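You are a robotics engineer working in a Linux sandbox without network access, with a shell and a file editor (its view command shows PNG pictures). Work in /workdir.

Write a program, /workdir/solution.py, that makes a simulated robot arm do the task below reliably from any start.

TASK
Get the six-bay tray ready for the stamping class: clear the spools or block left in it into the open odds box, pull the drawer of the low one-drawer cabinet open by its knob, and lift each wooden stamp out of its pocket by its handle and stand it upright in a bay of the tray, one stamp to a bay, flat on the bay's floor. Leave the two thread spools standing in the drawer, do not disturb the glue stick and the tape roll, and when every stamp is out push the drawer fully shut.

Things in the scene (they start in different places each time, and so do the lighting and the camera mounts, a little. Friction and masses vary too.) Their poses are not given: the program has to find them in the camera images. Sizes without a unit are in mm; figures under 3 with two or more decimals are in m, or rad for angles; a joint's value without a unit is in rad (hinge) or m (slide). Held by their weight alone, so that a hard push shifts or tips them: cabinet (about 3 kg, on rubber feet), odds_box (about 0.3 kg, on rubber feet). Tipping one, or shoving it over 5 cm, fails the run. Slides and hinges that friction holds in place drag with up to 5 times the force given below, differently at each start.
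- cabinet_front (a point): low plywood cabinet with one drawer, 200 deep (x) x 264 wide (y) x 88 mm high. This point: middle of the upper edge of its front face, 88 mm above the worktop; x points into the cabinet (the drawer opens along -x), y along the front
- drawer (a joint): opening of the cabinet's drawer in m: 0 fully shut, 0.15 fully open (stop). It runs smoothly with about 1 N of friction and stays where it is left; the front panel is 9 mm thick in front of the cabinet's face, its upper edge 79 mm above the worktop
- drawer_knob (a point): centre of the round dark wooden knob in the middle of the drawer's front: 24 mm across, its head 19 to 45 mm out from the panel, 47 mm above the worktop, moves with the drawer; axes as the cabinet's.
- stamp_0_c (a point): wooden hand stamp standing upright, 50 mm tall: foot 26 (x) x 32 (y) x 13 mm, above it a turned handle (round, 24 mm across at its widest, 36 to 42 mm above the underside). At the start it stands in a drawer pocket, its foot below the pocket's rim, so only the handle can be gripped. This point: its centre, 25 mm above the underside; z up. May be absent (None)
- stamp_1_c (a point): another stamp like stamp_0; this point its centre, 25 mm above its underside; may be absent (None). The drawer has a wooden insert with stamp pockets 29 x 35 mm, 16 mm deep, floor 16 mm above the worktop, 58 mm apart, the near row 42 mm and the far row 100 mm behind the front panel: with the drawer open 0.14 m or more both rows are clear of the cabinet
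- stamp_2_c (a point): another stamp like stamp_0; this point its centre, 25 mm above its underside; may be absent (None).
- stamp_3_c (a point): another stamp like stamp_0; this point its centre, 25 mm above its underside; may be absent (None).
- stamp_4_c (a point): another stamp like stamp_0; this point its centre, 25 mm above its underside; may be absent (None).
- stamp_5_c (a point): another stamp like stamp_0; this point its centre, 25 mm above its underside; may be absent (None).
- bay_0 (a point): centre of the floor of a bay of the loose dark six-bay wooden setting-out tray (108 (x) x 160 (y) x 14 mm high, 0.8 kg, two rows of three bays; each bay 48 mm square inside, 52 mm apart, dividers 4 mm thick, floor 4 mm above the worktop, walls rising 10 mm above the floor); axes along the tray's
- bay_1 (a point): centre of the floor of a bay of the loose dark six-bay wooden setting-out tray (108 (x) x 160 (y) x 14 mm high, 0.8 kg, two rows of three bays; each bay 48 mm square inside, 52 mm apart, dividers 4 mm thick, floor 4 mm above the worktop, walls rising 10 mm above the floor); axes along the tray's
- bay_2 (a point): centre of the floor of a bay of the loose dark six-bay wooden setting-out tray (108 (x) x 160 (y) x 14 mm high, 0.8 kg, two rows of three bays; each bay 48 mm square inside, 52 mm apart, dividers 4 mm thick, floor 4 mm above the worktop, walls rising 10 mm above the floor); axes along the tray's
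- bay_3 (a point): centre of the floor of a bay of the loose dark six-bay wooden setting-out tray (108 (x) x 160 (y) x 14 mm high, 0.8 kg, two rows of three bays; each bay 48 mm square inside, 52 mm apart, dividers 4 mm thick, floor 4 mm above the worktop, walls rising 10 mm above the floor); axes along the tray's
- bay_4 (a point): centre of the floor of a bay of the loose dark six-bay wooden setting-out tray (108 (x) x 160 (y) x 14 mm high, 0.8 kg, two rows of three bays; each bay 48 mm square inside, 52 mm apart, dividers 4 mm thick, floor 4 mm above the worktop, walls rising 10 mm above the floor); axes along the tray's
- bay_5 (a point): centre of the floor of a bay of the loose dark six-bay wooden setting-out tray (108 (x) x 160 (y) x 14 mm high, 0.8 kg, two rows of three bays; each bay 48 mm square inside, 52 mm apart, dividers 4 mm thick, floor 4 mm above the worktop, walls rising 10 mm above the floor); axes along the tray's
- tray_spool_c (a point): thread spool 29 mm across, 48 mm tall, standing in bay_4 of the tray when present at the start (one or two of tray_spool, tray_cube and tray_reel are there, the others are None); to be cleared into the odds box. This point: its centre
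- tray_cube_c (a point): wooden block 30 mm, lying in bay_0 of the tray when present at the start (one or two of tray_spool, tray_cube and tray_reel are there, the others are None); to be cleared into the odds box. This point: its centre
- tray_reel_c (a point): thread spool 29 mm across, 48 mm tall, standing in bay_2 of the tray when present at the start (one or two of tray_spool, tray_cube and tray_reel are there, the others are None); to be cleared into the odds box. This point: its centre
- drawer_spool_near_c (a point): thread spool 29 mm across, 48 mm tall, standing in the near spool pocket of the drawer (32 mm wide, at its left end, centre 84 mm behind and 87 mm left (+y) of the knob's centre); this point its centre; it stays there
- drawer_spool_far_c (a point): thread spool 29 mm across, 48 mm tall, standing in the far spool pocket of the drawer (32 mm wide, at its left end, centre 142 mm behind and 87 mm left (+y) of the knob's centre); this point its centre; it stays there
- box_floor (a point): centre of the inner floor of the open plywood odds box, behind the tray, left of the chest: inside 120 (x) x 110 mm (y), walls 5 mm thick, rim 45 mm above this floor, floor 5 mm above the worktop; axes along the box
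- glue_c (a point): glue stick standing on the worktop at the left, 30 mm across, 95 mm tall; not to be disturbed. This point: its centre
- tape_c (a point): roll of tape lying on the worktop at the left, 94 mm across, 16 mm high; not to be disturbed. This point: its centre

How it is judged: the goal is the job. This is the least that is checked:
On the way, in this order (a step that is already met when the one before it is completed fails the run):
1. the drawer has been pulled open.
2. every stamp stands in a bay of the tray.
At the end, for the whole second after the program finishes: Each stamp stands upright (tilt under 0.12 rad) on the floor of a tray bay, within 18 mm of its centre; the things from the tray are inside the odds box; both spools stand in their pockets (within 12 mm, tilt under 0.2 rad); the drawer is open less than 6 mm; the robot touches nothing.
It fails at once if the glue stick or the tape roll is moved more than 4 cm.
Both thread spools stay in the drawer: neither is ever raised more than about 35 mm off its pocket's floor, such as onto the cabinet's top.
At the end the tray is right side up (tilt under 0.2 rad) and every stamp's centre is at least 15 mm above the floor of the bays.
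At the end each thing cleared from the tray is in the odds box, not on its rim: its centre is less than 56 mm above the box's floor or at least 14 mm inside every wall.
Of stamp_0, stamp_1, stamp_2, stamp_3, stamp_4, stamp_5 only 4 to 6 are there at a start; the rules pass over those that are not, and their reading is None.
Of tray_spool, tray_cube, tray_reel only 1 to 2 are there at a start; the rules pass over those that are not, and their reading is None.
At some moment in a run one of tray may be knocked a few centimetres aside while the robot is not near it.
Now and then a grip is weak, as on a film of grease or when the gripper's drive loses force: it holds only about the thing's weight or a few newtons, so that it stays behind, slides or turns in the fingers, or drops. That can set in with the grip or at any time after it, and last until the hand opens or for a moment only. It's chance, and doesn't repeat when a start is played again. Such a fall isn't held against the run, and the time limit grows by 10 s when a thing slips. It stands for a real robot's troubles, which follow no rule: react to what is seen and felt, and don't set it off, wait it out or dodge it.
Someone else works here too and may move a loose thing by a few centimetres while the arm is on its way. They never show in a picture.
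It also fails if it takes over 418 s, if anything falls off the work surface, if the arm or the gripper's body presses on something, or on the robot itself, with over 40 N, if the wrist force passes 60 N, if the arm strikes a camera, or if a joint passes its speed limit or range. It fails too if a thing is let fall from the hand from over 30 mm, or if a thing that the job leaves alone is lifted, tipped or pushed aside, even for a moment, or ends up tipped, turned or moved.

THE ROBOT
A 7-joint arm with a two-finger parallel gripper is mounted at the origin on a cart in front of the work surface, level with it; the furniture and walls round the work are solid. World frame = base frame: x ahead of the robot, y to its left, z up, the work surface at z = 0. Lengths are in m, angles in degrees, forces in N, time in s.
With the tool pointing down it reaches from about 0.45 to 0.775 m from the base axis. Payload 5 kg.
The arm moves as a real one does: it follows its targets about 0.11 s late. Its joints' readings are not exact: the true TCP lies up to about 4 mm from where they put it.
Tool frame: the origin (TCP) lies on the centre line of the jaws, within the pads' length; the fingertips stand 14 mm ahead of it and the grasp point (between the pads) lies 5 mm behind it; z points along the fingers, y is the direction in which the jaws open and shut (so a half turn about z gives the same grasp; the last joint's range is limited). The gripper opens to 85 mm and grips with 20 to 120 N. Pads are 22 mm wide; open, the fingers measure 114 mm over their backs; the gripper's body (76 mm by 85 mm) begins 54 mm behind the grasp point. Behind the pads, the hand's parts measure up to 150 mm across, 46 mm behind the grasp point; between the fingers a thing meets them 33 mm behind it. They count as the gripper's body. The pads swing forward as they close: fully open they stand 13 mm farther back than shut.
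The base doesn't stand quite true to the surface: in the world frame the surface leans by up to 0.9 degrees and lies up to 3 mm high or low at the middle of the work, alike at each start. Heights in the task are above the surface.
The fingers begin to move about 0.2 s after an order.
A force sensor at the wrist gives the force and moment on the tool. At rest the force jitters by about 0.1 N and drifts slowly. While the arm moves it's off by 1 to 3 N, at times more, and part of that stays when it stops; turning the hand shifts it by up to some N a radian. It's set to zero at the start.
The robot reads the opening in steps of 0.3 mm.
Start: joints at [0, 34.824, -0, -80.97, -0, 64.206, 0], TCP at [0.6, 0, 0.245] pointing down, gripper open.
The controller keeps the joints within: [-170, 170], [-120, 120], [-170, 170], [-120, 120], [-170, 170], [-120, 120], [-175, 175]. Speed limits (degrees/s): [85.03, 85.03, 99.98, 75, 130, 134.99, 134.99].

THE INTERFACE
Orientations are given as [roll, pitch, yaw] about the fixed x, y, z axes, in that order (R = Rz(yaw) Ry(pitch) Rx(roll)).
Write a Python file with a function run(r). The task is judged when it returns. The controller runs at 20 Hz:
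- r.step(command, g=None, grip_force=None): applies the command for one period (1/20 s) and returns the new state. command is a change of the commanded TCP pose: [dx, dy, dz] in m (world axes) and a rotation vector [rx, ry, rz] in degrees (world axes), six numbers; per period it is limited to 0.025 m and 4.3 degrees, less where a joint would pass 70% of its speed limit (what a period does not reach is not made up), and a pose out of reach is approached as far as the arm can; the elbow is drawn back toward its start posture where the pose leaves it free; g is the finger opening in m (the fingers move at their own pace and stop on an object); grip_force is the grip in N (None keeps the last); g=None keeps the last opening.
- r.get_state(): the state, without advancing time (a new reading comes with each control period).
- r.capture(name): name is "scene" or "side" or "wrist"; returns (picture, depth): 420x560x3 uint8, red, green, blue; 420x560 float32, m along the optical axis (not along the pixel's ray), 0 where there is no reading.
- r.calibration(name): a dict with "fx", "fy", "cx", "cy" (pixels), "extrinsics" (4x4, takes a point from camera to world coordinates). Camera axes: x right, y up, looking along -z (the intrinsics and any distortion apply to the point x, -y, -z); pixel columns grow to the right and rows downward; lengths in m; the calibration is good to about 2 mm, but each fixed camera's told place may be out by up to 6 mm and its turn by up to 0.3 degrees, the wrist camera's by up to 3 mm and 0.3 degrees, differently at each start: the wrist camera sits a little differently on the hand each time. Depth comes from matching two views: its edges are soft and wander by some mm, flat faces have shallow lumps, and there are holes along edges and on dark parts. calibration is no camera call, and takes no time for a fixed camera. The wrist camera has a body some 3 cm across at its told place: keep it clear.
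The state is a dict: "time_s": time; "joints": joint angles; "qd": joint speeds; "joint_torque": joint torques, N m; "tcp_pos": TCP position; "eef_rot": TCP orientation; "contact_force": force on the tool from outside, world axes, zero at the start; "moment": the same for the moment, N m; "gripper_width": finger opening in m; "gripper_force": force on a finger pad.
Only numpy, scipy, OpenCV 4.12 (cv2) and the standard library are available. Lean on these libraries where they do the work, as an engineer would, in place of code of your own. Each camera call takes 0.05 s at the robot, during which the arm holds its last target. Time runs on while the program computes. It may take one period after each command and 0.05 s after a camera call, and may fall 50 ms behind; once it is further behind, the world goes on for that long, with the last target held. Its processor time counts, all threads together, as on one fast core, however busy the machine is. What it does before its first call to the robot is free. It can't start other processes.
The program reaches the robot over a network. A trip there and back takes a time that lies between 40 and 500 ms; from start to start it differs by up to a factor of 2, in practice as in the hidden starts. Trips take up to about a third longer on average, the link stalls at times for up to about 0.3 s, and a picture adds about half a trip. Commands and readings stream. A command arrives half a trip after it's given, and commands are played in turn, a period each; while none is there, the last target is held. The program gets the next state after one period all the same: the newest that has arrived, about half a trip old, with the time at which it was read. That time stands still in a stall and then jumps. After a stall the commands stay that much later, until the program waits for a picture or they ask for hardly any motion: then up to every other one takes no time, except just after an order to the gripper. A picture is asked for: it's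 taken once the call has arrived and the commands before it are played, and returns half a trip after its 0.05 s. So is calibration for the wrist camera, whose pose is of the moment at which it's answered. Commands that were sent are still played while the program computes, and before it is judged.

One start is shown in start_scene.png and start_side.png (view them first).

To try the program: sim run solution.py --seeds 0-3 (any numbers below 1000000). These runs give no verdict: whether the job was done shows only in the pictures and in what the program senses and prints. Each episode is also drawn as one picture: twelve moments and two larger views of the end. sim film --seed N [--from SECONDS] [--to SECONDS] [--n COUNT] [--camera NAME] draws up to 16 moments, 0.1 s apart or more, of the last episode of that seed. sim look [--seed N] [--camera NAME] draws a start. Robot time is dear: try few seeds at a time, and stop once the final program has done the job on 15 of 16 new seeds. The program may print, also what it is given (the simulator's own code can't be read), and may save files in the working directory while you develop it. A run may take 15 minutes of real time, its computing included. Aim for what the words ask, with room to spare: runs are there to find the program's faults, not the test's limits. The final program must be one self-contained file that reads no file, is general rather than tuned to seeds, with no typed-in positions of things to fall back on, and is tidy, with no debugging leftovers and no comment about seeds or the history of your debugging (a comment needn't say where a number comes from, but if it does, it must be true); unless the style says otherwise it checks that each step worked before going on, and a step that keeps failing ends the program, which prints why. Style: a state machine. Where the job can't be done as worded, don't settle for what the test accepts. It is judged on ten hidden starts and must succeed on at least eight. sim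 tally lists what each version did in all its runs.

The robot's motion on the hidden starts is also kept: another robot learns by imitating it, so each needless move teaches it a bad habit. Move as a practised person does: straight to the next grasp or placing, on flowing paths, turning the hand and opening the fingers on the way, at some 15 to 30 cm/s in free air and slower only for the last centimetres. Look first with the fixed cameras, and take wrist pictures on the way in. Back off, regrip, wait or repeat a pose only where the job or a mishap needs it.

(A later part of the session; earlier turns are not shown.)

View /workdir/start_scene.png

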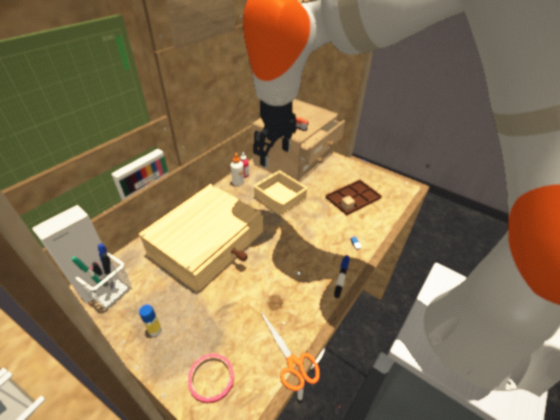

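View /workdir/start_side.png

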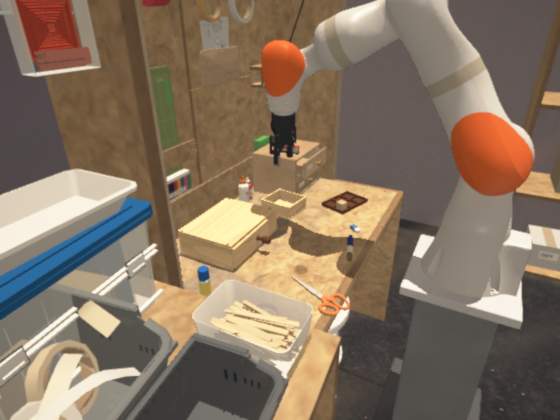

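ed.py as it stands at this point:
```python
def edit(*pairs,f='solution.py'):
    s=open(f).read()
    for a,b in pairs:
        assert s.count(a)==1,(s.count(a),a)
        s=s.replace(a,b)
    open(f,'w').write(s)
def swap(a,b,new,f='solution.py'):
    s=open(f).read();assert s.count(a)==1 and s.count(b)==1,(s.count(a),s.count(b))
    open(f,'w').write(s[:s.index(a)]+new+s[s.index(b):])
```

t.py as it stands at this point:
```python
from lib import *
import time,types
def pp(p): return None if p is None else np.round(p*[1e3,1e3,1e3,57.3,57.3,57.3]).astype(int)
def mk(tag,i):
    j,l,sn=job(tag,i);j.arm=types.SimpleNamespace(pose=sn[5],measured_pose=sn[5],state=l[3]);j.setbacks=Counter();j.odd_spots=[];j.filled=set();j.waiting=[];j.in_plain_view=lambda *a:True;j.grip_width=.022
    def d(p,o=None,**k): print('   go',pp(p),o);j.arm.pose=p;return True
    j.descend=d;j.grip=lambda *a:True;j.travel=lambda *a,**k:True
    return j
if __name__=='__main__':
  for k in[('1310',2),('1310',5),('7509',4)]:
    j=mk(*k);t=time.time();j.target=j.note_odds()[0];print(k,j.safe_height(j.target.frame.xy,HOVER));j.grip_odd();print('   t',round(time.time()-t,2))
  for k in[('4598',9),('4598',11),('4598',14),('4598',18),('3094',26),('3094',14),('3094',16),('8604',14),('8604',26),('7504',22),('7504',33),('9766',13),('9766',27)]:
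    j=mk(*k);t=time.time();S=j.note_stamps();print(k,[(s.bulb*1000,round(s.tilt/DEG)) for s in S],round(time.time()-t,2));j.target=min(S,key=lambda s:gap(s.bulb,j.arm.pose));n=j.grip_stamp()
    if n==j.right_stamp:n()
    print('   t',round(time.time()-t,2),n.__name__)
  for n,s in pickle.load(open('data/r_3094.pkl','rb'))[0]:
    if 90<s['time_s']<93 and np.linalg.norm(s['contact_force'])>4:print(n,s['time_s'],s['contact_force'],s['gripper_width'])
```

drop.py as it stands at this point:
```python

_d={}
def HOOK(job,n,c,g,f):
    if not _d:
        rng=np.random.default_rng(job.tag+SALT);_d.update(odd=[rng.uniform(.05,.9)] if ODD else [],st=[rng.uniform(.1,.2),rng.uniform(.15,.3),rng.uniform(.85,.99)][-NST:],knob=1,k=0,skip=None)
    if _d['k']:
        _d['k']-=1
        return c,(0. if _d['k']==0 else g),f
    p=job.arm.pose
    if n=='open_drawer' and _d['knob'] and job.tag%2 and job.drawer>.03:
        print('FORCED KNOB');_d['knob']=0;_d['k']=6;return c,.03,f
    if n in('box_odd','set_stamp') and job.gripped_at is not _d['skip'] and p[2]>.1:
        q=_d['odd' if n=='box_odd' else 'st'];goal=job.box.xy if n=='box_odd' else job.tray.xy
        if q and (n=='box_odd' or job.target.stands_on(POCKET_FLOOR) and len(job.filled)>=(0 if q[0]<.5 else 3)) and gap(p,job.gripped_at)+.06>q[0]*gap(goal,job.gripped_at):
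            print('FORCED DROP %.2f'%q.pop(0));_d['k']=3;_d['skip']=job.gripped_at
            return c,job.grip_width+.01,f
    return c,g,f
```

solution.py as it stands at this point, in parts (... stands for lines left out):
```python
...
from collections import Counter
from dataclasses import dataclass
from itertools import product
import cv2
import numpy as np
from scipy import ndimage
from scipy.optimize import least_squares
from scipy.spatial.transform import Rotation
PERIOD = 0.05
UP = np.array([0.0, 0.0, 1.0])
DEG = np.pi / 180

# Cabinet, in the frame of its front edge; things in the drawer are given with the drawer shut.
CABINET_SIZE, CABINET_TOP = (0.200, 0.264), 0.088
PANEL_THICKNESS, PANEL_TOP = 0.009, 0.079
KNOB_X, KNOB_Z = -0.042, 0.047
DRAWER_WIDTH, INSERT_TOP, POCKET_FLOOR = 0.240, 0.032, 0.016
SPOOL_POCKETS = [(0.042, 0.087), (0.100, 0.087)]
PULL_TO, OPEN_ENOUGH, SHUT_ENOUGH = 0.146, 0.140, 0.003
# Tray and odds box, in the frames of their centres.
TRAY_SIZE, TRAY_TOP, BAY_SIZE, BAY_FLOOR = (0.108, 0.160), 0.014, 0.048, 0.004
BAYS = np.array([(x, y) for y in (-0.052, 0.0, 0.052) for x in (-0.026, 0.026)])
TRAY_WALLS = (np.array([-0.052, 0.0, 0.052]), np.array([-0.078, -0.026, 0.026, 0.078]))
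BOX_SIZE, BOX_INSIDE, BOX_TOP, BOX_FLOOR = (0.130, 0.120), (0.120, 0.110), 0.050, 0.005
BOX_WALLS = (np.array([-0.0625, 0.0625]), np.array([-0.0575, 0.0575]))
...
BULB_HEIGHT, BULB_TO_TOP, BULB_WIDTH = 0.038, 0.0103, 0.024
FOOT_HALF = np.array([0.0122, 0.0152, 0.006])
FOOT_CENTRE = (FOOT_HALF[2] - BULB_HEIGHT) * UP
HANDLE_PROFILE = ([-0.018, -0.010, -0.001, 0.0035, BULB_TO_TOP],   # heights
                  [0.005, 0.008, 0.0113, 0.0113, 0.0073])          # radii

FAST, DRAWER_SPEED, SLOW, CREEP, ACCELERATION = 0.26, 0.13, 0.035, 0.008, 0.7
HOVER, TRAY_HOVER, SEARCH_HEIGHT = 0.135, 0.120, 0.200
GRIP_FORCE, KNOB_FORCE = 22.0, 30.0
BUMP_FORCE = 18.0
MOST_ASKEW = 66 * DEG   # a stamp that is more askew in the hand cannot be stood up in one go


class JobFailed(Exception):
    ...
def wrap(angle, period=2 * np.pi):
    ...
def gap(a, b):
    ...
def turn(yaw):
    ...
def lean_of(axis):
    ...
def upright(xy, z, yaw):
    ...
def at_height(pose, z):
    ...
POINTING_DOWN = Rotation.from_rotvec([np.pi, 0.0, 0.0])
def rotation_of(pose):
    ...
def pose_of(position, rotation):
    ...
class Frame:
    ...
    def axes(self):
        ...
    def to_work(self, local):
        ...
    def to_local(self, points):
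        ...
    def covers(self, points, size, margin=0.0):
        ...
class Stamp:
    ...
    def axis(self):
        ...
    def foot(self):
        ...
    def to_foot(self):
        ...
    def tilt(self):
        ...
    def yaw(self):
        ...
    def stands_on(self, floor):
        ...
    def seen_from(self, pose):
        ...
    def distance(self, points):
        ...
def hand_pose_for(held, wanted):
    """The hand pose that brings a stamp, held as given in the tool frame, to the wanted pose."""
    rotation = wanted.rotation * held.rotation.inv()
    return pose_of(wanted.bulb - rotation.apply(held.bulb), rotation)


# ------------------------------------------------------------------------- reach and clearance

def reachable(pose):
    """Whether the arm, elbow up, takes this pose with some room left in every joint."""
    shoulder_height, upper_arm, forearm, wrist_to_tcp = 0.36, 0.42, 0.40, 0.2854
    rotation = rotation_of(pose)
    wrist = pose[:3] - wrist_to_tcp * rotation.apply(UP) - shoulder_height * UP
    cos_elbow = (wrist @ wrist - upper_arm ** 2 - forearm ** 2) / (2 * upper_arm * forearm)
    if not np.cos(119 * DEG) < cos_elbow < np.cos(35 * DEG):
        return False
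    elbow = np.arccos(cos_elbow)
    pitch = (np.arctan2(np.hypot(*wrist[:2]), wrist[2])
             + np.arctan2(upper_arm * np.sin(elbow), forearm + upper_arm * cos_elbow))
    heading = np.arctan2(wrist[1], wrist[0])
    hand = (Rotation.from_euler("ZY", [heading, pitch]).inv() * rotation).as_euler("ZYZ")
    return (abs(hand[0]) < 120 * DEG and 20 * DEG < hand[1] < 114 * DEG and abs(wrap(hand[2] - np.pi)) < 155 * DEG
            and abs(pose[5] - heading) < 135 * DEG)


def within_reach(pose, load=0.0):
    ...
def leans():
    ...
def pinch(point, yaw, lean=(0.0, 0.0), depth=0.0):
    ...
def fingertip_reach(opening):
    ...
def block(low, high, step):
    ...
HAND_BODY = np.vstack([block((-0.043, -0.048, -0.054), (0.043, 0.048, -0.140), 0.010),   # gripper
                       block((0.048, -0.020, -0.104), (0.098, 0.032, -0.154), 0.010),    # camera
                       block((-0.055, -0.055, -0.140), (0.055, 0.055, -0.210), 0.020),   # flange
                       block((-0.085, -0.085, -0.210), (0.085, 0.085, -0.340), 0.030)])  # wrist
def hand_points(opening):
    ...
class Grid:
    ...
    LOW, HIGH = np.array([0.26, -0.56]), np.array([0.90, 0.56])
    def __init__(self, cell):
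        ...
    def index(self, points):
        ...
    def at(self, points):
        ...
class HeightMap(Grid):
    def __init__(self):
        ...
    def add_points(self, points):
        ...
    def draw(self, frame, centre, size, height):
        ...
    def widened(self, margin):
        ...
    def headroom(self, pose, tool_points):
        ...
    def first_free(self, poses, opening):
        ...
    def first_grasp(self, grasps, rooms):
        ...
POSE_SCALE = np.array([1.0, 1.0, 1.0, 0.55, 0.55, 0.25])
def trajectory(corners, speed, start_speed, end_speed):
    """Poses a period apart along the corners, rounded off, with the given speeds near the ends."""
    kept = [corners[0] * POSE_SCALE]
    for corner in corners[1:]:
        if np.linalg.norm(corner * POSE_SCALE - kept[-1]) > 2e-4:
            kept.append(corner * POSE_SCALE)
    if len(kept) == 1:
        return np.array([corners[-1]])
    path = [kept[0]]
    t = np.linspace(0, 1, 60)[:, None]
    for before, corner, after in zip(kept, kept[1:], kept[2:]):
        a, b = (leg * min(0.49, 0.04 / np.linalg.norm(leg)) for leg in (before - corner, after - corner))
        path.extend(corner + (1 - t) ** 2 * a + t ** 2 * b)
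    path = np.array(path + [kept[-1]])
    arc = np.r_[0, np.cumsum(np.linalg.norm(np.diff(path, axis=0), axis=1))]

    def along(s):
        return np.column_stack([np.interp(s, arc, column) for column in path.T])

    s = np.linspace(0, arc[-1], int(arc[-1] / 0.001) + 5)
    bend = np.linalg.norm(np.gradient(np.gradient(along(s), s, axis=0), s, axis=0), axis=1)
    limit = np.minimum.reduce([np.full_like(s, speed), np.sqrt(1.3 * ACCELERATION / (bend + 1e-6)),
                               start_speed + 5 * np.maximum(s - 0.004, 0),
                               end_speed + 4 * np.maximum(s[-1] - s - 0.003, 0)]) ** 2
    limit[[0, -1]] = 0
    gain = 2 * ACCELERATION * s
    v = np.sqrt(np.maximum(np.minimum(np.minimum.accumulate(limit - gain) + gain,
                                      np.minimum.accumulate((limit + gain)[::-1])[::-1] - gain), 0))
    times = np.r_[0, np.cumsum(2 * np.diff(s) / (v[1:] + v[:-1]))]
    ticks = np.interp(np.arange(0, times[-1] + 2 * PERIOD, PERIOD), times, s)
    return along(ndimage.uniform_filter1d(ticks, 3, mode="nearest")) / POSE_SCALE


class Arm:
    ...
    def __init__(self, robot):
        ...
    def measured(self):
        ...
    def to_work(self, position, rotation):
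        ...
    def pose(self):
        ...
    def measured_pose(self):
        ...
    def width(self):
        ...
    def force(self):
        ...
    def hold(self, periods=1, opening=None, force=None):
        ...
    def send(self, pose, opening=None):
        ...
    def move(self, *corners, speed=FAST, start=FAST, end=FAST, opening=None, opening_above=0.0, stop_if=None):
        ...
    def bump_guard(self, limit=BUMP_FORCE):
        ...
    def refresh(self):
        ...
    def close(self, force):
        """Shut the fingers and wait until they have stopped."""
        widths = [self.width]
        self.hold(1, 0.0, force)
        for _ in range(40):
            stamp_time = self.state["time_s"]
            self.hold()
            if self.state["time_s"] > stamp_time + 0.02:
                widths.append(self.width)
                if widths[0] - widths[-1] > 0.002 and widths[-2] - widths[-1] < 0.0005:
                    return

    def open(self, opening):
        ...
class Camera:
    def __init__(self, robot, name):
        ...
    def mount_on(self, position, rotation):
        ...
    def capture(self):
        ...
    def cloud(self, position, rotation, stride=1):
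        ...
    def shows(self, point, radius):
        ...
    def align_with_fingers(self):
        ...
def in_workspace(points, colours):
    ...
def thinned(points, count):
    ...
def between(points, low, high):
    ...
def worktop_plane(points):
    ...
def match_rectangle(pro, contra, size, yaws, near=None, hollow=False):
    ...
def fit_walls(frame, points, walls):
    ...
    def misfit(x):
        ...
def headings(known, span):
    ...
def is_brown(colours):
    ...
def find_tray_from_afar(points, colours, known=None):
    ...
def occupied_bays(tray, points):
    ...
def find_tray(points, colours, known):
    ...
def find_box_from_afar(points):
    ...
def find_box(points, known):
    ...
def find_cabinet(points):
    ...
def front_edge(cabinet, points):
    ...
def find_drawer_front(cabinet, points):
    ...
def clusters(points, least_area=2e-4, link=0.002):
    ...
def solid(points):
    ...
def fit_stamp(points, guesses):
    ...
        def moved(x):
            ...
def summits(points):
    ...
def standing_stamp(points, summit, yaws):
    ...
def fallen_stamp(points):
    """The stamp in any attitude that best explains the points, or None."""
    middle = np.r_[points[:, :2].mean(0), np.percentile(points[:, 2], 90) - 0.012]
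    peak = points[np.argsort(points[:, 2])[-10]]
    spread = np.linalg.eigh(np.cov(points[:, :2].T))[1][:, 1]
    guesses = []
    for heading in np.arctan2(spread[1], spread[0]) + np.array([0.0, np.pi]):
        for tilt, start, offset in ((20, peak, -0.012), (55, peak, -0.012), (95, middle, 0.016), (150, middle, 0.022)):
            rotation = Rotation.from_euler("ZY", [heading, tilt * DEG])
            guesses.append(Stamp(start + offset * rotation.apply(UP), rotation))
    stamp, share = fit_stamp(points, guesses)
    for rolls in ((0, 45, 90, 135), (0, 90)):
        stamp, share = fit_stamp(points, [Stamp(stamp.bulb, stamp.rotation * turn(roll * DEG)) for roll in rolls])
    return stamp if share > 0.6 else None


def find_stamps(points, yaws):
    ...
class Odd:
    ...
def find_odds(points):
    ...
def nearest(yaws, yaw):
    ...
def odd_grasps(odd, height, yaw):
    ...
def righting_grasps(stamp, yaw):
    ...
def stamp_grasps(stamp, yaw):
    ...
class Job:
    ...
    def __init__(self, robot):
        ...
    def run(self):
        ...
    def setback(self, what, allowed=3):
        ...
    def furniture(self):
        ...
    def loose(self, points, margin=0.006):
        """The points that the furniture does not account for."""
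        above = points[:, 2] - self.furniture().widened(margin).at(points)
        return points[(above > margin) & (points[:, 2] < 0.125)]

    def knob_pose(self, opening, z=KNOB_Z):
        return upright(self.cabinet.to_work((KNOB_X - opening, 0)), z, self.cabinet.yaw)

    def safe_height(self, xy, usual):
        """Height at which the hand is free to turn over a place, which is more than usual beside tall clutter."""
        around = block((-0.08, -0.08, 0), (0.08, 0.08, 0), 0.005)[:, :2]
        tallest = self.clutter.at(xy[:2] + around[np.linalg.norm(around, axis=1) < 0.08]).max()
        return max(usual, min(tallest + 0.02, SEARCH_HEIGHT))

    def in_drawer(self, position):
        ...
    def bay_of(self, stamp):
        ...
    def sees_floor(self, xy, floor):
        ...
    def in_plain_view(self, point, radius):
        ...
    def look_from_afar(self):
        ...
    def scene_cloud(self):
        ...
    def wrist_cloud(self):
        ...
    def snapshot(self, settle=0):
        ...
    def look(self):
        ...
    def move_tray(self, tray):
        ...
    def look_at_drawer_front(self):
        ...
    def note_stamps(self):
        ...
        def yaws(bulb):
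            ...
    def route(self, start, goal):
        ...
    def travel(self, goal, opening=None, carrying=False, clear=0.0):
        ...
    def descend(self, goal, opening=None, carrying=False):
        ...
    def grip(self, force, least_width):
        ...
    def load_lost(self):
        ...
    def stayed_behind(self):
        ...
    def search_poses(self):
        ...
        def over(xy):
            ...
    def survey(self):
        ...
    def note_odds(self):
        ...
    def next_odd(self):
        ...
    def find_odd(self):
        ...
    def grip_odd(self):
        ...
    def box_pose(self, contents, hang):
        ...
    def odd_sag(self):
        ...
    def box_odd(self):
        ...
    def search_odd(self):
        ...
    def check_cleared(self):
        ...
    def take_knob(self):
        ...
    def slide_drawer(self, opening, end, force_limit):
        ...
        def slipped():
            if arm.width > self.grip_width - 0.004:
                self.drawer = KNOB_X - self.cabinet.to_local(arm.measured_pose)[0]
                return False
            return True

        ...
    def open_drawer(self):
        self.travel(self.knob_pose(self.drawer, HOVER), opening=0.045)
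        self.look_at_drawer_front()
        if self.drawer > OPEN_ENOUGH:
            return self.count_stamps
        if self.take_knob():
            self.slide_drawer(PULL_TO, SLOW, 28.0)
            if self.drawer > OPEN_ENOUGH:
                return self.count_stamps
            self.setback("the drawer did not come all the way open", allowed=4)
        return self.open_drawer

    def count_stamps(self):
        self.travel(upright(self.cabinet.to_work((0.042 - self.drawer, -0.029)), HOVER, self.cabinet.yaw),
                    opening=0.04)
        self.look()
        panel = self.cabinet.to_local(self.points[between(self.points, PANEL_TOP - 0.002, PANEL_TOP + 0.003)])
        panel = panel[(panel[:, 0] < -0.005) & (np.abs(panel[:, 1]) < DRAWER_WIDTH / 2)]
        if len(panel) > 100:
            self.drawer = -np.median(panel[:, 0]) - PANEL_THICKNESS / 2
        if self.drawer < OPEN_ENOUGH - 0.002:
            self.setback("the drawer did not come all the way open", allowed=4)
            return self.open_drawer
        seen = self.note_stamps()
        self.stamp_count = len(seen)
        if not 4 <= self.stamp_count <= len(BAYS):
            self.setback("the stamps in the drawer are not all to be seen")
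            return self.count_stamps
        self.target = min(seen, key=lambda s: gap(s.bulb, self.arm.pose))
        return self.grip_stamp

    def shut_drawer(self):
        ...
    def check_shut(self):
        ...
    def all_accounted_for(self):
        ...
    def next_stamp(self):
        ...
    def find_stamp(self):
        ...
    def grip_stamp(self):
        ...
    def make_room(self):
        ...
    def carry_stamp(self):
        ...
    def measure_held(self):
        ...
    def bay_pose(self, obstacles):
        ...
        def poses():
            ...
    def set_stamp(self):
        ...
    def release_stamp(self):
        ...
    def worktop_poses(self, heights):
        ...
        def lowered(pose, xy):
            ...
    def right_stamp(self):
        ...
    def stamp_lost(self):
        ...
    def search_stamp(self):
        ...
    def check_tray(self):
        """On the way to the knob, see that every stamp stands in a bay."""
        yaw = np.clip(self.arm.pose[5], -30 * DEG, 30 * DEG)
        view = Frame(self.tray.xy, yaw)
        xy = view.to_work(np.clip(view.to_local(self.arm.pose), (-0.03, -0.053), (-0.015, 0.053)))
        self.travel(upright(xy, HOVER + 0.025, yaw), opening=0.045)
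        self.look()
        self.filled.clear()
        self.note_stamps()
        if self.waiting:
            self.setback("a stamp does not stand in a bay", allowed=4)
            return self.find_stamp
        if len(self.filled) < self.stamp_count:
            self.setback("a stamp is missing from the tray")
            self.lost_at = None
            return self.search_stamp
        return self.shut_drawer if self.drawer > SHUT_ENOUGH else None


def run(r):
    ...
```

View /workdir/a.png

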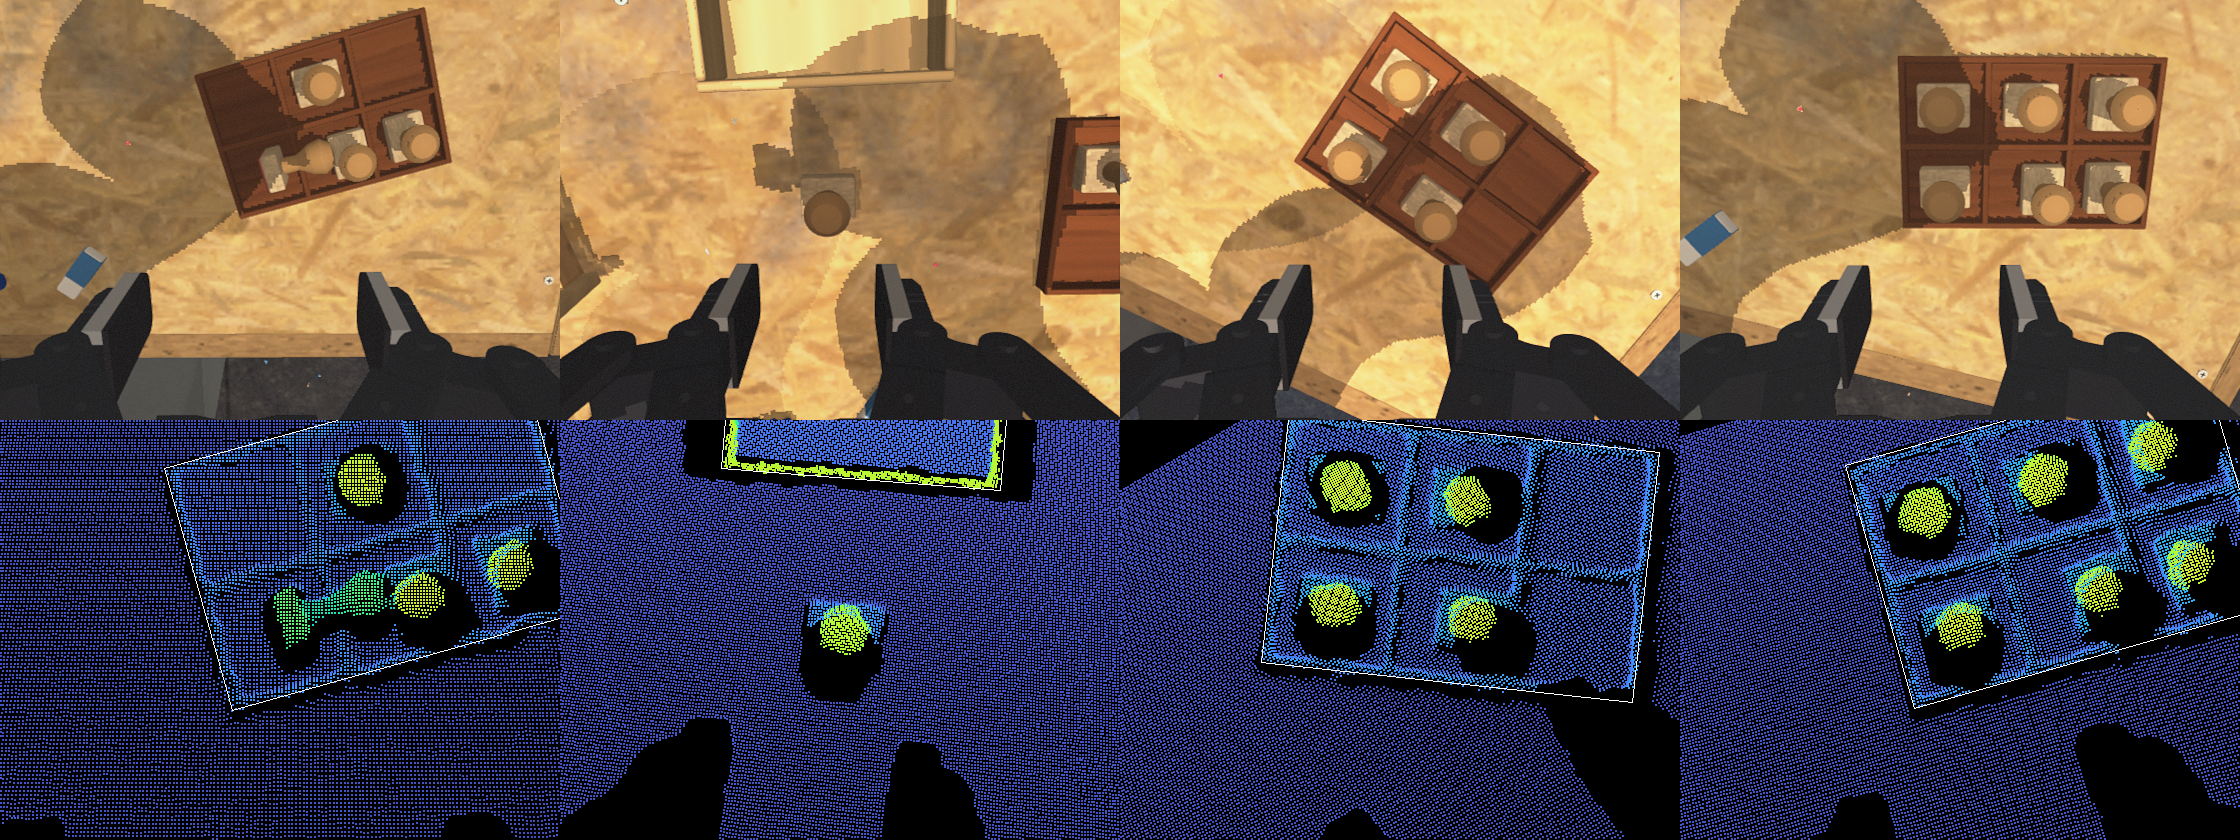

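```bash
cd /workdir; export OPENBLAS_NUM_THREADS=1; python3 - <<'E'
from ed import *
edit(("""turn(roll * DEG)) for roll in rolls])
    return stamp if share > 0.6 else None""","""turn(roll * DEG)) for roll in rolls])
    return stamp if share > 0.6 and min(stamp.bulb[2], stamp.foot[2]) > 0.003 else None"""),
("if arm.width > self.grip_width - 0.004:","if abs(arm.width - self.grip_width) < 0.004:"),
("SPOOL_POCKETS = ","STAMP_POCKETS = [(x, y) for x in (0.042, 0.100) for y in (-0.087, -0.029, 0.029)]\nSPOOL_POCKETS = "),
("""        self.travel(upright(self.cabinet.to_work((0.042 - self.drawer, -0.029)), HOVER, self.cabinet.yaw),
                    opening=0.04)
""",'''        """From over the middle pocket of the near row, check the drawer's opening and see all the pockets."""
        self.travel(upright(self.pockets()[1], HOVER, self.cabinet.yaw), opening=0.04)
'''),
("    def safe_height(","""    def pockets(self):
        return self.cabinet.to_work(np.array(STAMP_POCKETS) - (self.drawer, 0))

    def safe_height("""),
("""        if not 4 <= self.stamp_count <= len(BAYS):
""","""        empty = sum(self.sees_floor(xy, INSERT_TOP) for xy in self.pockets())
        if not seen or len(seen) + empty != len(STAMP_POCKETS):
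            self.waiting = []
"""),
("""        if self.waiting:
            self.setback("a stamp does not stand in a bay", allowed=4)
            return self.find_stamp
        if len(self.filled) < self.stamp_count:
            self.setback("a stamp is missing from the tray")
            self.lost_at = None
            return self.search_stamp
        return self.shut_drawer if self.drawer > SHUT_ENOUGH else None
""","""        if len(self.filled) >= self.stamp_count:
            return self.shut_drawer if self.drawer > SHUT_ENOUGH else None
        self.setback("a stamp does not stand in a bay", allowed=4)
        self.lost_at = None
        return self.find_stamp if self.waiting else self.search_stamp
"""),
("""    shoulder_height, upper_arm, forearm, wrist_to_tcp = 0.36, 0.42, 0.40, 0.2854
    rotation = rotation_of(pose)
    wrist = pose[:3] - wrist_to_tcp * rotation.apply(UP) - shoulder_height * UP
    cos_elbow = (wrist @ wrist - upper_arm ** 2 - forearm ** 2) / (2 * upper_arm * forearm)
    if not np.cos(119 * DEG) < cos_elbow < np.cos(35 * DEG):
        return False
    elbow = np.arccos(cos_elbow)
""","""    wrist, elbow = wrist_and_elbow(pose)
    if not 35 * DEG < elbow < 119 * DEG:
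        return False
"""),
("np.arctan2(upper_arm * np.sin(elbow), forearm + upper_arm * cos_elbow))","np.arctan2(UPPER_ARM * np.sin(elbow), FOREARM + UPPER_ARM * np.cos(elbow)))"),
("pitch]).inv() * rotation)","pitch]).inv() * rotation_of(pose))"),
("def reachable(",'''SHOULDER_HEIGHT, UPPER_ARM, FOREARM, WRIST_TO_TCP = 0.36, 0.42, 0.40, 0.2854


def wrist_and_elbow(poses):
    """The wrist's place seen from the shoulder, and the elbow's angle, for one pose or many."""
    lean = Rotation.from_rotvec(poses[..., 3:] * [1, 1, 0])
    wrist = poses[..., :3] + WRIST_TO_TCP * lean.apply(UP) - SHOULDER_HEIGHT * UP
    cosine = (np.sum(wrist ** 2, axis=-1) - UPPER_ARM ** 2 - FOREARM ** 2) / (2 * UPPER_ARM * FOREARM)
    return wrist, np.arccos(np.clip(cosine, -1, 1))


def reachable('''),
("""    limit = np.minimum.reduce([np.full_like(s, speed), np.sqrt(1.3 * ACCELERATION / (bend + 1e-6)),
""","""    flex = np.abs(np.gradient(wrist_and_elbow(along(s) / POSE_SCALE)[1], s))
    limit = np.minimum.reduce([np.full_like(s, speed), np.sqrt(1.3 * ACCELERATION / (bend + 1e-6)),
                               ELBOW_SPEED / (flex + 1e-6),
"""),
("HOVER, TRAY_HOVER, SEARCH_HEIGHT =","ELBOW_SPEED = 46 * DEG\nHOVER, TRAY_HOVER, SEARCH_HEIGHT ="),
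("""            stamp_time = self.state["time_s"]""","""            read_at = self.state["time_s"]"""),("> stamp_time +","> read_at +"),
("        yaw = np.clip(self.arm.pose[5], -30 * DEG, 30 * DEG)\n        view = Frame(self.tray.xy, yaw)\n        xy = view.to_work(np.clip(view.to_local(self.arm.pose), (-0.03, -0.053), (-0.015, 0.053)))\n        self.travel(upright(xy, HOVER + 0.025, yaw), opening=0.045)",
"        xy = self.tray.to_work(np.clip(self.tray.to_local(self.arm.pose), (-0.03, -0.053), (-0.015, 0.053)))\n        self.travel(upright(xy, HOVER + 0.025, self.tray.yaw), opening=0.045)"),
)
edit(("[rng.uniform(.1,.2),rng.uniform(.15,.3),rng.uniform(.85,.99)][-NST:]","[rng.uniform(.1,.3),rng.uniform(.8,.99)]"),f='drop.py')
E
python3 -c "
from t import *
for tag in('3094','7509','1310','4598','8604','9766','7504','8279'):
  for i,(l,sn) in enumerate(load(tag)[:14]):
    if sn and sn[0]=='count_stamps':
        j=mk(tag,i);print(len(j.note_stamps())+sum(j.sees_floor(x,INSERT_TOP) for x in j.pockets()),[int(np.sum(gap(j.points,x)<.008)) for x in j.pockets()])
print(len(trajectory([upright((.45,0),.1,0),upright((.7,0),.1,0)],FAST,FAST,FAST)),reachable(upright((.45,0),.1,0)))
"
mk(){ (cat solution.py; echo "$1"; cat drop.py harness.py) > dev.py; }; mk "SALT,ODD,NST=2,1,2"; time sim run dev.py --seeds 11-14 | grep -v "release_stamp F[0-9] \|gripped again\|slipped out\|grip_stamp F[0-9] \|right_stamp F[0-9] " | cut -c1-170
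```

```text
6 [269, 252, 264, 271, 176, 174]
11 [230, 204, 253, 191, 194, 196]
6 [274, 265, 285, 269, 265, 289]
6 [254, 144, 147, 269, 265, 281]
6 [244, 228, 246, 178, 268, 174]
6 [257, 235, 269, 271, 270, 271]
6 [271, 261, 274, 174, 273, 261]
6 [269, 262, 268, 180, 275, 289]
6 [255, 240, 245, 263, 265, 175]
31 True
seed 11: ran (154.03 s, 3.21 s of it while the program computed)
  peaks (forces smoothed over 0.04 s; joint_speed as a share of its limit): {'wrist_N': 13.57, 'joint_speed': 0.58}; upsets: ['tray knocked at 32.2 s']
  printed:
    TAG 3094
    3.3 #2 find_odd F3 w49.9 [421, -208, 137, 0, 0, -18] [28.1 28.9] 34 False spots 1
    FORCED DROP 0.61
    7.2 #2 box_odd F5 w7.5 [645, -90, 120, 0, 0, -1] 
    8.6 #3 search_odd F2 w70.0 [615, -105, 199, 0, 0, 0] 
    10.1 #4 find_odd F2 w49.9 [579, -73, 135, 0, 0, -17] [28.1 25.2] 30 False spots 1
    16.5 #6 box_odd F4 w43.6 [689, -86, 25, 0, 0, 1] 
    19.3 #7 find_odd F4 w49.9 [453, -269, 137, 0, 0, -17] [25.4 26.6] 52 True spots 0
    25.5 #9 box_odd F4 w42.5 [637, -86, 42, 0, 0, 1] 
    32.6 #11 open_drawer F7 w22.7 [413, 213, 47, 0, 0, -2] cab [601.2 205.5] -2.36 dr 146.0
    34.6 #12 count_stamps F5 w39.9 [496, 181, 135, 0, 0, -2] tgt [495.1 180.8  54.3] tilt 0 waiting [0, 0, 0, 0] dr 145.2
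    FORCED DROP 0.17
    38.1 #12 set_stamp F3 w0.0 [474, -55, 127, 0, 0, -10] held [ 0.  0. -1.] ax [0. 0.]
    39.7 #13 search_stamp F3 w70.0 [484, 57, 201, 0, 0, 0] set() w4
    42.1 #14 find_stamp F2 w39.9 [481, 185, 134, 0, 0, -50] tgt [478.3 188.9  45.3] tilt 97 waiting [0, 0, 96, 0] dr 145.2
    50.1 #16 find_stamp F3 w39.9 [475, -44, 137, 0, 0, -74] tgt [473.1 -40.1  13.2] tilt 97 waiting [97, 0, 0, 0] dr 145.2
    66.2 #18 find_stamp F2 w39.9 [461, -60, 135, 0, 0, 10] tgt [461.6 -60.   38.2] tilt 0 waiting [0, 0, 0, 0] dr 145.2
    70.6 s: the tray has moved 34 mm
    FORCED DROP 0.98
    99.6 #28 set_stamp F3 w1.7 [407, -171, 123, 0, 0, -17] held [ 0.  0. -1.] ax [0. 0.]
    101.1 #29 search_stamp F4 w70.0 [415, -174, 200, 0, 0, 0] {2, 3, 5} w1
    103.8 s: a stamp is not where it was
    103.8 #30 find_stamp F2 w39.9 [405, -210, 135, 0, 0, 90] tgt [497.8 239.1  54.3] tilt 0 waiting [] dr 145.2
    106.6 #31 search_stamp F1 w70.0 [415, -174, 200, 0, 0, 0] {2, 3, 5} w1
    109.3 #32 find_stamp F2 w39.9 [405, -209, 135, 0, 0, 88] tgt [ 405.9 -213.3   28.1] tilt 78 waiting [78] dr 145.2
    116.9 #34 find_stamp F3 w39.9 [471, -53, 134, 0, 0, 89] tgt [471.1 -57.1  12.9] tilt 98 waiting [98, 22] dr 145.2
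    133.6 s: a stamp is not where it was
    133.6 #36 find_stamp F3 w39.9 [454, -173, 136, 0, 0, -6] tgt [471.1 -57.1  12.9] tilt 98 waiting [0] dr 145.2
    135.5 #37 find_stamp F2 w39.9 [492, -38, 134, 0, 0, 1] tgt [491.7 -40.   38.2] tilt 0 waiting [0] dr 145.2
    143.1 #40 check_tray F2 w45.1 [406, -171, 160, 0, 0, -17] {2, 3, 4, 5} w0
    150.4 #41 shut_drawer F14 w22.7 [559, 207, 47, 0, 0, -2] cab [601.3 205.7] -2.14 dr 0.3
    152.4 #43 check_shut F14 w45.1 [559, 207, 134, 0, 0, -2] cab [600.9 204.9] -1.90 dr 0.0
    DONE 2 4 4
seed 12: ran (118.42 s, 1.19 s of it while the program computed)
  peaks (forces smoothed over 0.04 s; joint_speed as a share of its limit): {'wrist_N': 14.01, 'joint_speed': 0.47}; upsets: ['tray knocked at 15.1 s']
  printed:
    TAG 2677
    3.7 #2 find_odd F6 w49.9 [399, -371, 135, 0, 0, -18] [26.2 26.5] 52 True spots 1
    FORCED DROP 0.84
    8.3 #3 box_odd F4 w0.0 [645, -75, 119, 0, 0, -1] 
    9.5 #4 search_odd F2 w70.0 [645, -75, 200, 0, 0, 0] 
    11.7 #5 find_odd F2 w49.9 [463, -335, 135, 0, 0, -18] [24.8 28.2] 52 True spots 0
    18.0 #7 box_odd F4 w42.5 [694, -64, 42, 0, 0, 1] 
    FORCED KNOB
    24.3 s: the drawer did not come all the way open
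    24.3 #9 open_drawer F4 w19.2 [443, 243, 47, 0, 0, 0] cab [610.  242.8] -0.17 dr 84.4
    29.0 #10 open_drawer F4 w22.7 [422, 243, 47, 0, 0, 0] cab [610.  243.1] -0.10 dr 146.0
    30.9 #11 count_stamps F5 w39.9 [506, 214, 135, 0, 0, 0] tgt [505.2 214.   54.3] tilt 0 waiting [0, 0, 0, 0] dr 145.4
    FORCED DROP 0.27
    34.6 #11 set_stamp F4 w0.0 [483, -87, 127, 0, 0, -10] held [ 0.  0. -1.] ax [-0.  0.]
    36.1 #12 search_stamp F3 w70.0 [491, 24, 201, 0, 0, 0] set() w4
    37.4 #13 find_stamp F2 w39.9 [491, 76, 135, 0, 0, -11] tgt [492.   75.   38.2] tilt 0 waiting [0, 0, 0, 0] dr 145.4
    42.1 s: the tray has moved 34 mm
    63.7 #20 set_stamp F3 w22.4 [418, -343, 46, 12, -3, -17] held [0.2 0.7 2.8] ax [ -0.1 -12.1]
    FORCED DROP 0.88
    73.7 #23 set_stamp F3 w0.0 [450, -244, 121, 0, 0, -18] held [ 0.  0. -1.] ax [-0.  0.]
    75.0 #24 search_stamp F2 w70.0 [450, -244, 200, 0, 0, 0] {0, 2, 3} w1
    77.4 #25 find_stamp F2 w39.9 [440, -251, 135, 0, 0, 72] tgt [ 439.5 -255.3   20.4] tilt 91 waiting [90] dr 145.4
    84.5 #27 find_stamp F2 w39.9 [494, -71, 135, 0, 0, 74] tgt [493.2 -74.9  13. ] tilt 98 waiting [97] dr 145.4
    100.7 #29 find_stamp F2 w39.9 [498, -58, 135, 0, 0, -15] tgt [497.9 -58.6  38.2] tilt 0 waiting [0] dr 145.4
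    107.8 #32 check_tray F2 w45.1 [449, -243, 160, 0, 0, -18] {0, 2, 3, 4} w0
    115.1 #33 shut_drawer F14 w22.7 [568, 244, 47, 0, 0, 0] cab [610.  243.7] -0.08 dr 0.3
    116.9 #35 check_shut F14 w45.1 [568, 244, 134, 0, 0, 0] cab [610.1 242.5] -0.14 dr 0.0
    DONE 2 4 4
seed 13: ran (163.45 s, 2.86 s of it while the program computed)
  peaks (forces smoothed over 0.04 s; joint_speed as a share of its limit): {'wrist_N': 9.84, 'joint_speed': 0.44}; upsets: ['odds_box was moved 32 mm at 1.8 s', 'tray kn
  printed:
    TAG 3834
    3.5 #2 find_odd F2 w49.9 [448, -271, 136, 0, 0, -26] [27.7 25.1] 52 True spots 0
    5.2 #2 grip_odd F16 w28.4 [450, -270, 38, 0, 0, -26] 
    FORCED DROP 0.77
    8.1 #3 box_odd F5 w0.0 [645, -73, 119, 0, 0, 7] 
    9.4 #4 search_odd F2 w70.0 [645, -72, 200, 0, 0, 0] 
    15.8 #6 open_drawer F7 w22.7 [466, 229, 47, 0, 0, 1] cab [653.5 231.7] 0.93 dr 146.0
    17.7 #7 count_stamps F6 w39.9 [550, 201, 135, 0, 0, 1] tgt [549.4 200.2  54.1] tilt 0 waiting [0, 0, 0, 0] dr 144.7
    FORCED DROP 0.20
    21.2 #7 set_stamp F3 w0.0 [499, -41, 127, 0, 0, -11] held [ 0.  0. -1.] ax [0. 0.]
    22.9 #8 search_stamp F3 w70.0 [521, 62, 201, 0, 0, 0] set() w4
    25.8 #9 find_stamp F2 w39.9 [551, 147, 135, 0, 0, 87] tgt [553.3 174.2  44.4] tilt 81 waiting [0, 80, 0, 0] dr 144.7
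    36.4 #11 find_stamp F2 w39.9 [508, -50, 136, 0, 0, 77] tgt [511.4 -24.   12.7] tilt 91 waiting [91, 0, 0, 0] dr 144.7
    55.2 #13 find_stamp F2 w39.9 [507, -48, 135, 0, 0, -6] tgt [508.3 -48.2  38. ] tilt 0 waiting [0, 0, 0, 0] dr 144.7
    69.9 s: the tray has moved 36 mm
    89.1 #22 set_stamp F3 w0.0 [589, 206, 133, 0, 0, -2] held [ 0.  0. -1.] ax [0. 0.]
    FORCED DROP 0.95
    95.5 #24 set_stamp F3 w0.0 [437, -234, 123, 0, 0, -23] held [ 0.  0. -1.] ax [-0.  0.]
    97.1 #25 search_stamp F1 w70.0 [437, -234, 200, 0, 0, 0] {2, 3, 5} w1
    99.6 #26 find_stamp F2 w39.9 [432, -265, 135, 0, 0, 79] tgt [ 431.4 -267.6   25.3] tilt 83 waiting [82] dr 144.7
    99.6 s: no room for the fingers round a stamp
    99.6 #26 make_room F0 w39.9 [432, -265, 135, 0, 0, 79] 
    108.6 #28 find_stamp F3 w39.9 [432, -264, 135, 0, 0, 80] tgt [ 432.6 -266.9   25.5] tilt 83 waiting [82, 0] dr 144.7
    119.3 #30 find_stamp F4 w39.9 [447, -116, 135, 0, 0, 74] tgt [ 446.3 -118.    13. ] tilt 97 waiting [0, 97] dr 144.7
    135.9 #32 find_stamp F2 w39.9 [510, -60, 134, 0, 0, -31] tgt [510.9 -61.4  38.1] tilt 0 waiting [0, 0] dr 144.7
    144.8 #35 find_stamp F2 w39.9 [551, -1, 134, 0, 0, -14] tgt [551.7  -0.9  38.1] tilt 0 waiting [0] dr 144.7
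    152.5 #38 check_tray F2 w45.1 [436, -234, 160, 0, 0, -22] {2, 3, 4, 5} w0
    160.0 #39 shut_drawer F10 w22.7 [611, 231, 47, 0, 0, 1] cab [653.5 232.4] 1.28 dr 0.3
    161.9 #41 check_shut F9 w45.1 [611, 231, 135, 0, 0, 1] cab [652.9 230.6] 1.33 dr 0.0
    DONE 1 4 4
seed 14: ran (46.13 s, 6.71 s of it while the program computed)
  peaks (forces smoothed over 0.04 s; joint_speed as a share of its limit): {'wrist_N': 5.62, 'joint_speed': 0.46}; upsets: ['tray knocked at 23.0 s']
  printed:
    TAG 5156
    3.3 #2 find_odd F2 w49.9 [481, -290, 135, 0, 0, 10] [26.7 25.7] 52 True spots 0
    FORCED DROP 0.76
    7.2 #2 box_odd F3 w3.7 [635, -82, 120, 0, 0, -9] 
    8.5 #3 search_odd F2 w70.0 [625, -95, 200, 0, 0, 0] 
    9.9 #4 find_odd F2 w49.9 [589, -195, 190, 0, 0, 10] [46.1 22.7] 28 False spots 0
    14.5 #4 grip_odd F5 w48.2 [591, -196, 30, 8, -31, -7] 
    19.8 #6 box_odd F5 w62.3 [623, -84, 46, 0, 0, -7] 
    26.4 #8 open_drawer F6 w22.7 [467, 142, 47, 0, 0, 9] cab [652.  173.4] 9.49 dr 146.0
    28.4 #9 count_stamps F6 w39.9 [554, 128, 135, 0, 0, 9] tgt [553.3 127.9  54.2] tilt 0 waiting [0, 0, 0, 0, 0] dr 145.3
    FORCED DROP 0.26
    31.8 #9 set_stamp F3 w0.0 [517, -135, 127, 0, 0, 10] held [ 0.  0. -1.] ax [0. 0.]
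    33.3 #10 search_stamp F3 w70.0 [531, -35, 201, 0, 0, 0] set() w5
    35.7 #11 find_stamp F2 w39.9 [563, -18, 135, 0, 0, -74] tgt [571.2 -45.3  13. ] tilt 97 waiting [0, 97, 0, 0, 0] dr 145.3
    35.7 s: no room for the fingers round a stamp
    35.7 #11 make_room F0 w39.9 [563, -18, 135, 0, 0, -74] 
    37.4 #12 find_stamp F0 w39.9 [563, -19, 135, 0, 0, -73] tgt [571.  -45.5  13.1] tilt 97 waiting [0, 97, 0, 0, 0] dr 145.3
    37.4 s: no room for the fingers round a stamp
    37.4 #12 make_room F0 w39.9 [563, -19, 135, 0, 0, -73] 
    39.1 #13 find_stamp F1 w39.9 [564, -19, 135, 0, 0, -76] tgt [571.  -44.9  12.9] tilt 98 waiting [0, 97, 0, 0, 0] dr 145.3
    39.1 s: no room for the fingers round a stamp
    39.1 #13 make_room F0 w39.9 [564, -19, 135, 0, 0, -76] 
    40.9 #14 find_stamp F0 w39.9 [564, -18, 135, 0, 0, -75] tgt [571.3 -45.4  12.9] tilt 97 waiting [0, 97, 0, 0, 0] dr 145.3
    40.9 s: no room for the fingers round a stamp
    40.9 #14 make_room F0 w39.9 [564, -18, 135, 0, 0, -75] 
    42.5 #15 find_stamp F0 w39.9 [564, -19, 135, 0, 0, -75] tgt [570.9 -45.6  12.9] tilt 97 waiting [0, 97, 0, 0, 0] dr 145.3
    42.5 s: no room for the fingers round a stamp
    42.5 #15 make_room F0 w39.9 [564, -19, 135, 0, 0, -75] 
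    43.9 #16 find_stamp F0 w39.9 [564, -19, 135, 0, 0, -75] tgt [571.4 -45.1  12.9] tilt 98 waiting [0, 97, 0, 0, 0] dr 145.3
    43.9 s: no room for the fingers round a stamp
    Traceback (most recent call last):
      File "/workdir/dev.py", line 1573, in run
        cur[0]=n=state.__name__;i=len(states);c0=_t.process_time();state=state()
                                                                         ~~~~~^^
      File "/workdir/dev.py", line 1349, in make_room
        self.setback("no room for the fingers round a stamp", allowed=5)
        ~~~~~~~~~~~~^^^^^^^^^^^^^^^^^^^^^^^^^^^^^^^^^^^^^^^^^^^^^^^^^^^^
      File "/workdir/dev.py", line 858, in setback
        raise JobFailed(f"{what} ({self.setbacks[what]} times)")
    program.JobFailed: no room for the fingers round a stamp (6 times)
seed 11 drawn, picture: /workdir/pics/film_38_11.png
seed 12 drawn, picture: /workdir/pics/film_38_12.png
seed 13 drawn, picture: /workdir/pics/film_38_13.png
seed 14 drawn, picture: /workdir/pics/film_38_14.png
4 run

real	15m18.913s
user	0m0.079s
sys	0m0.020s
```

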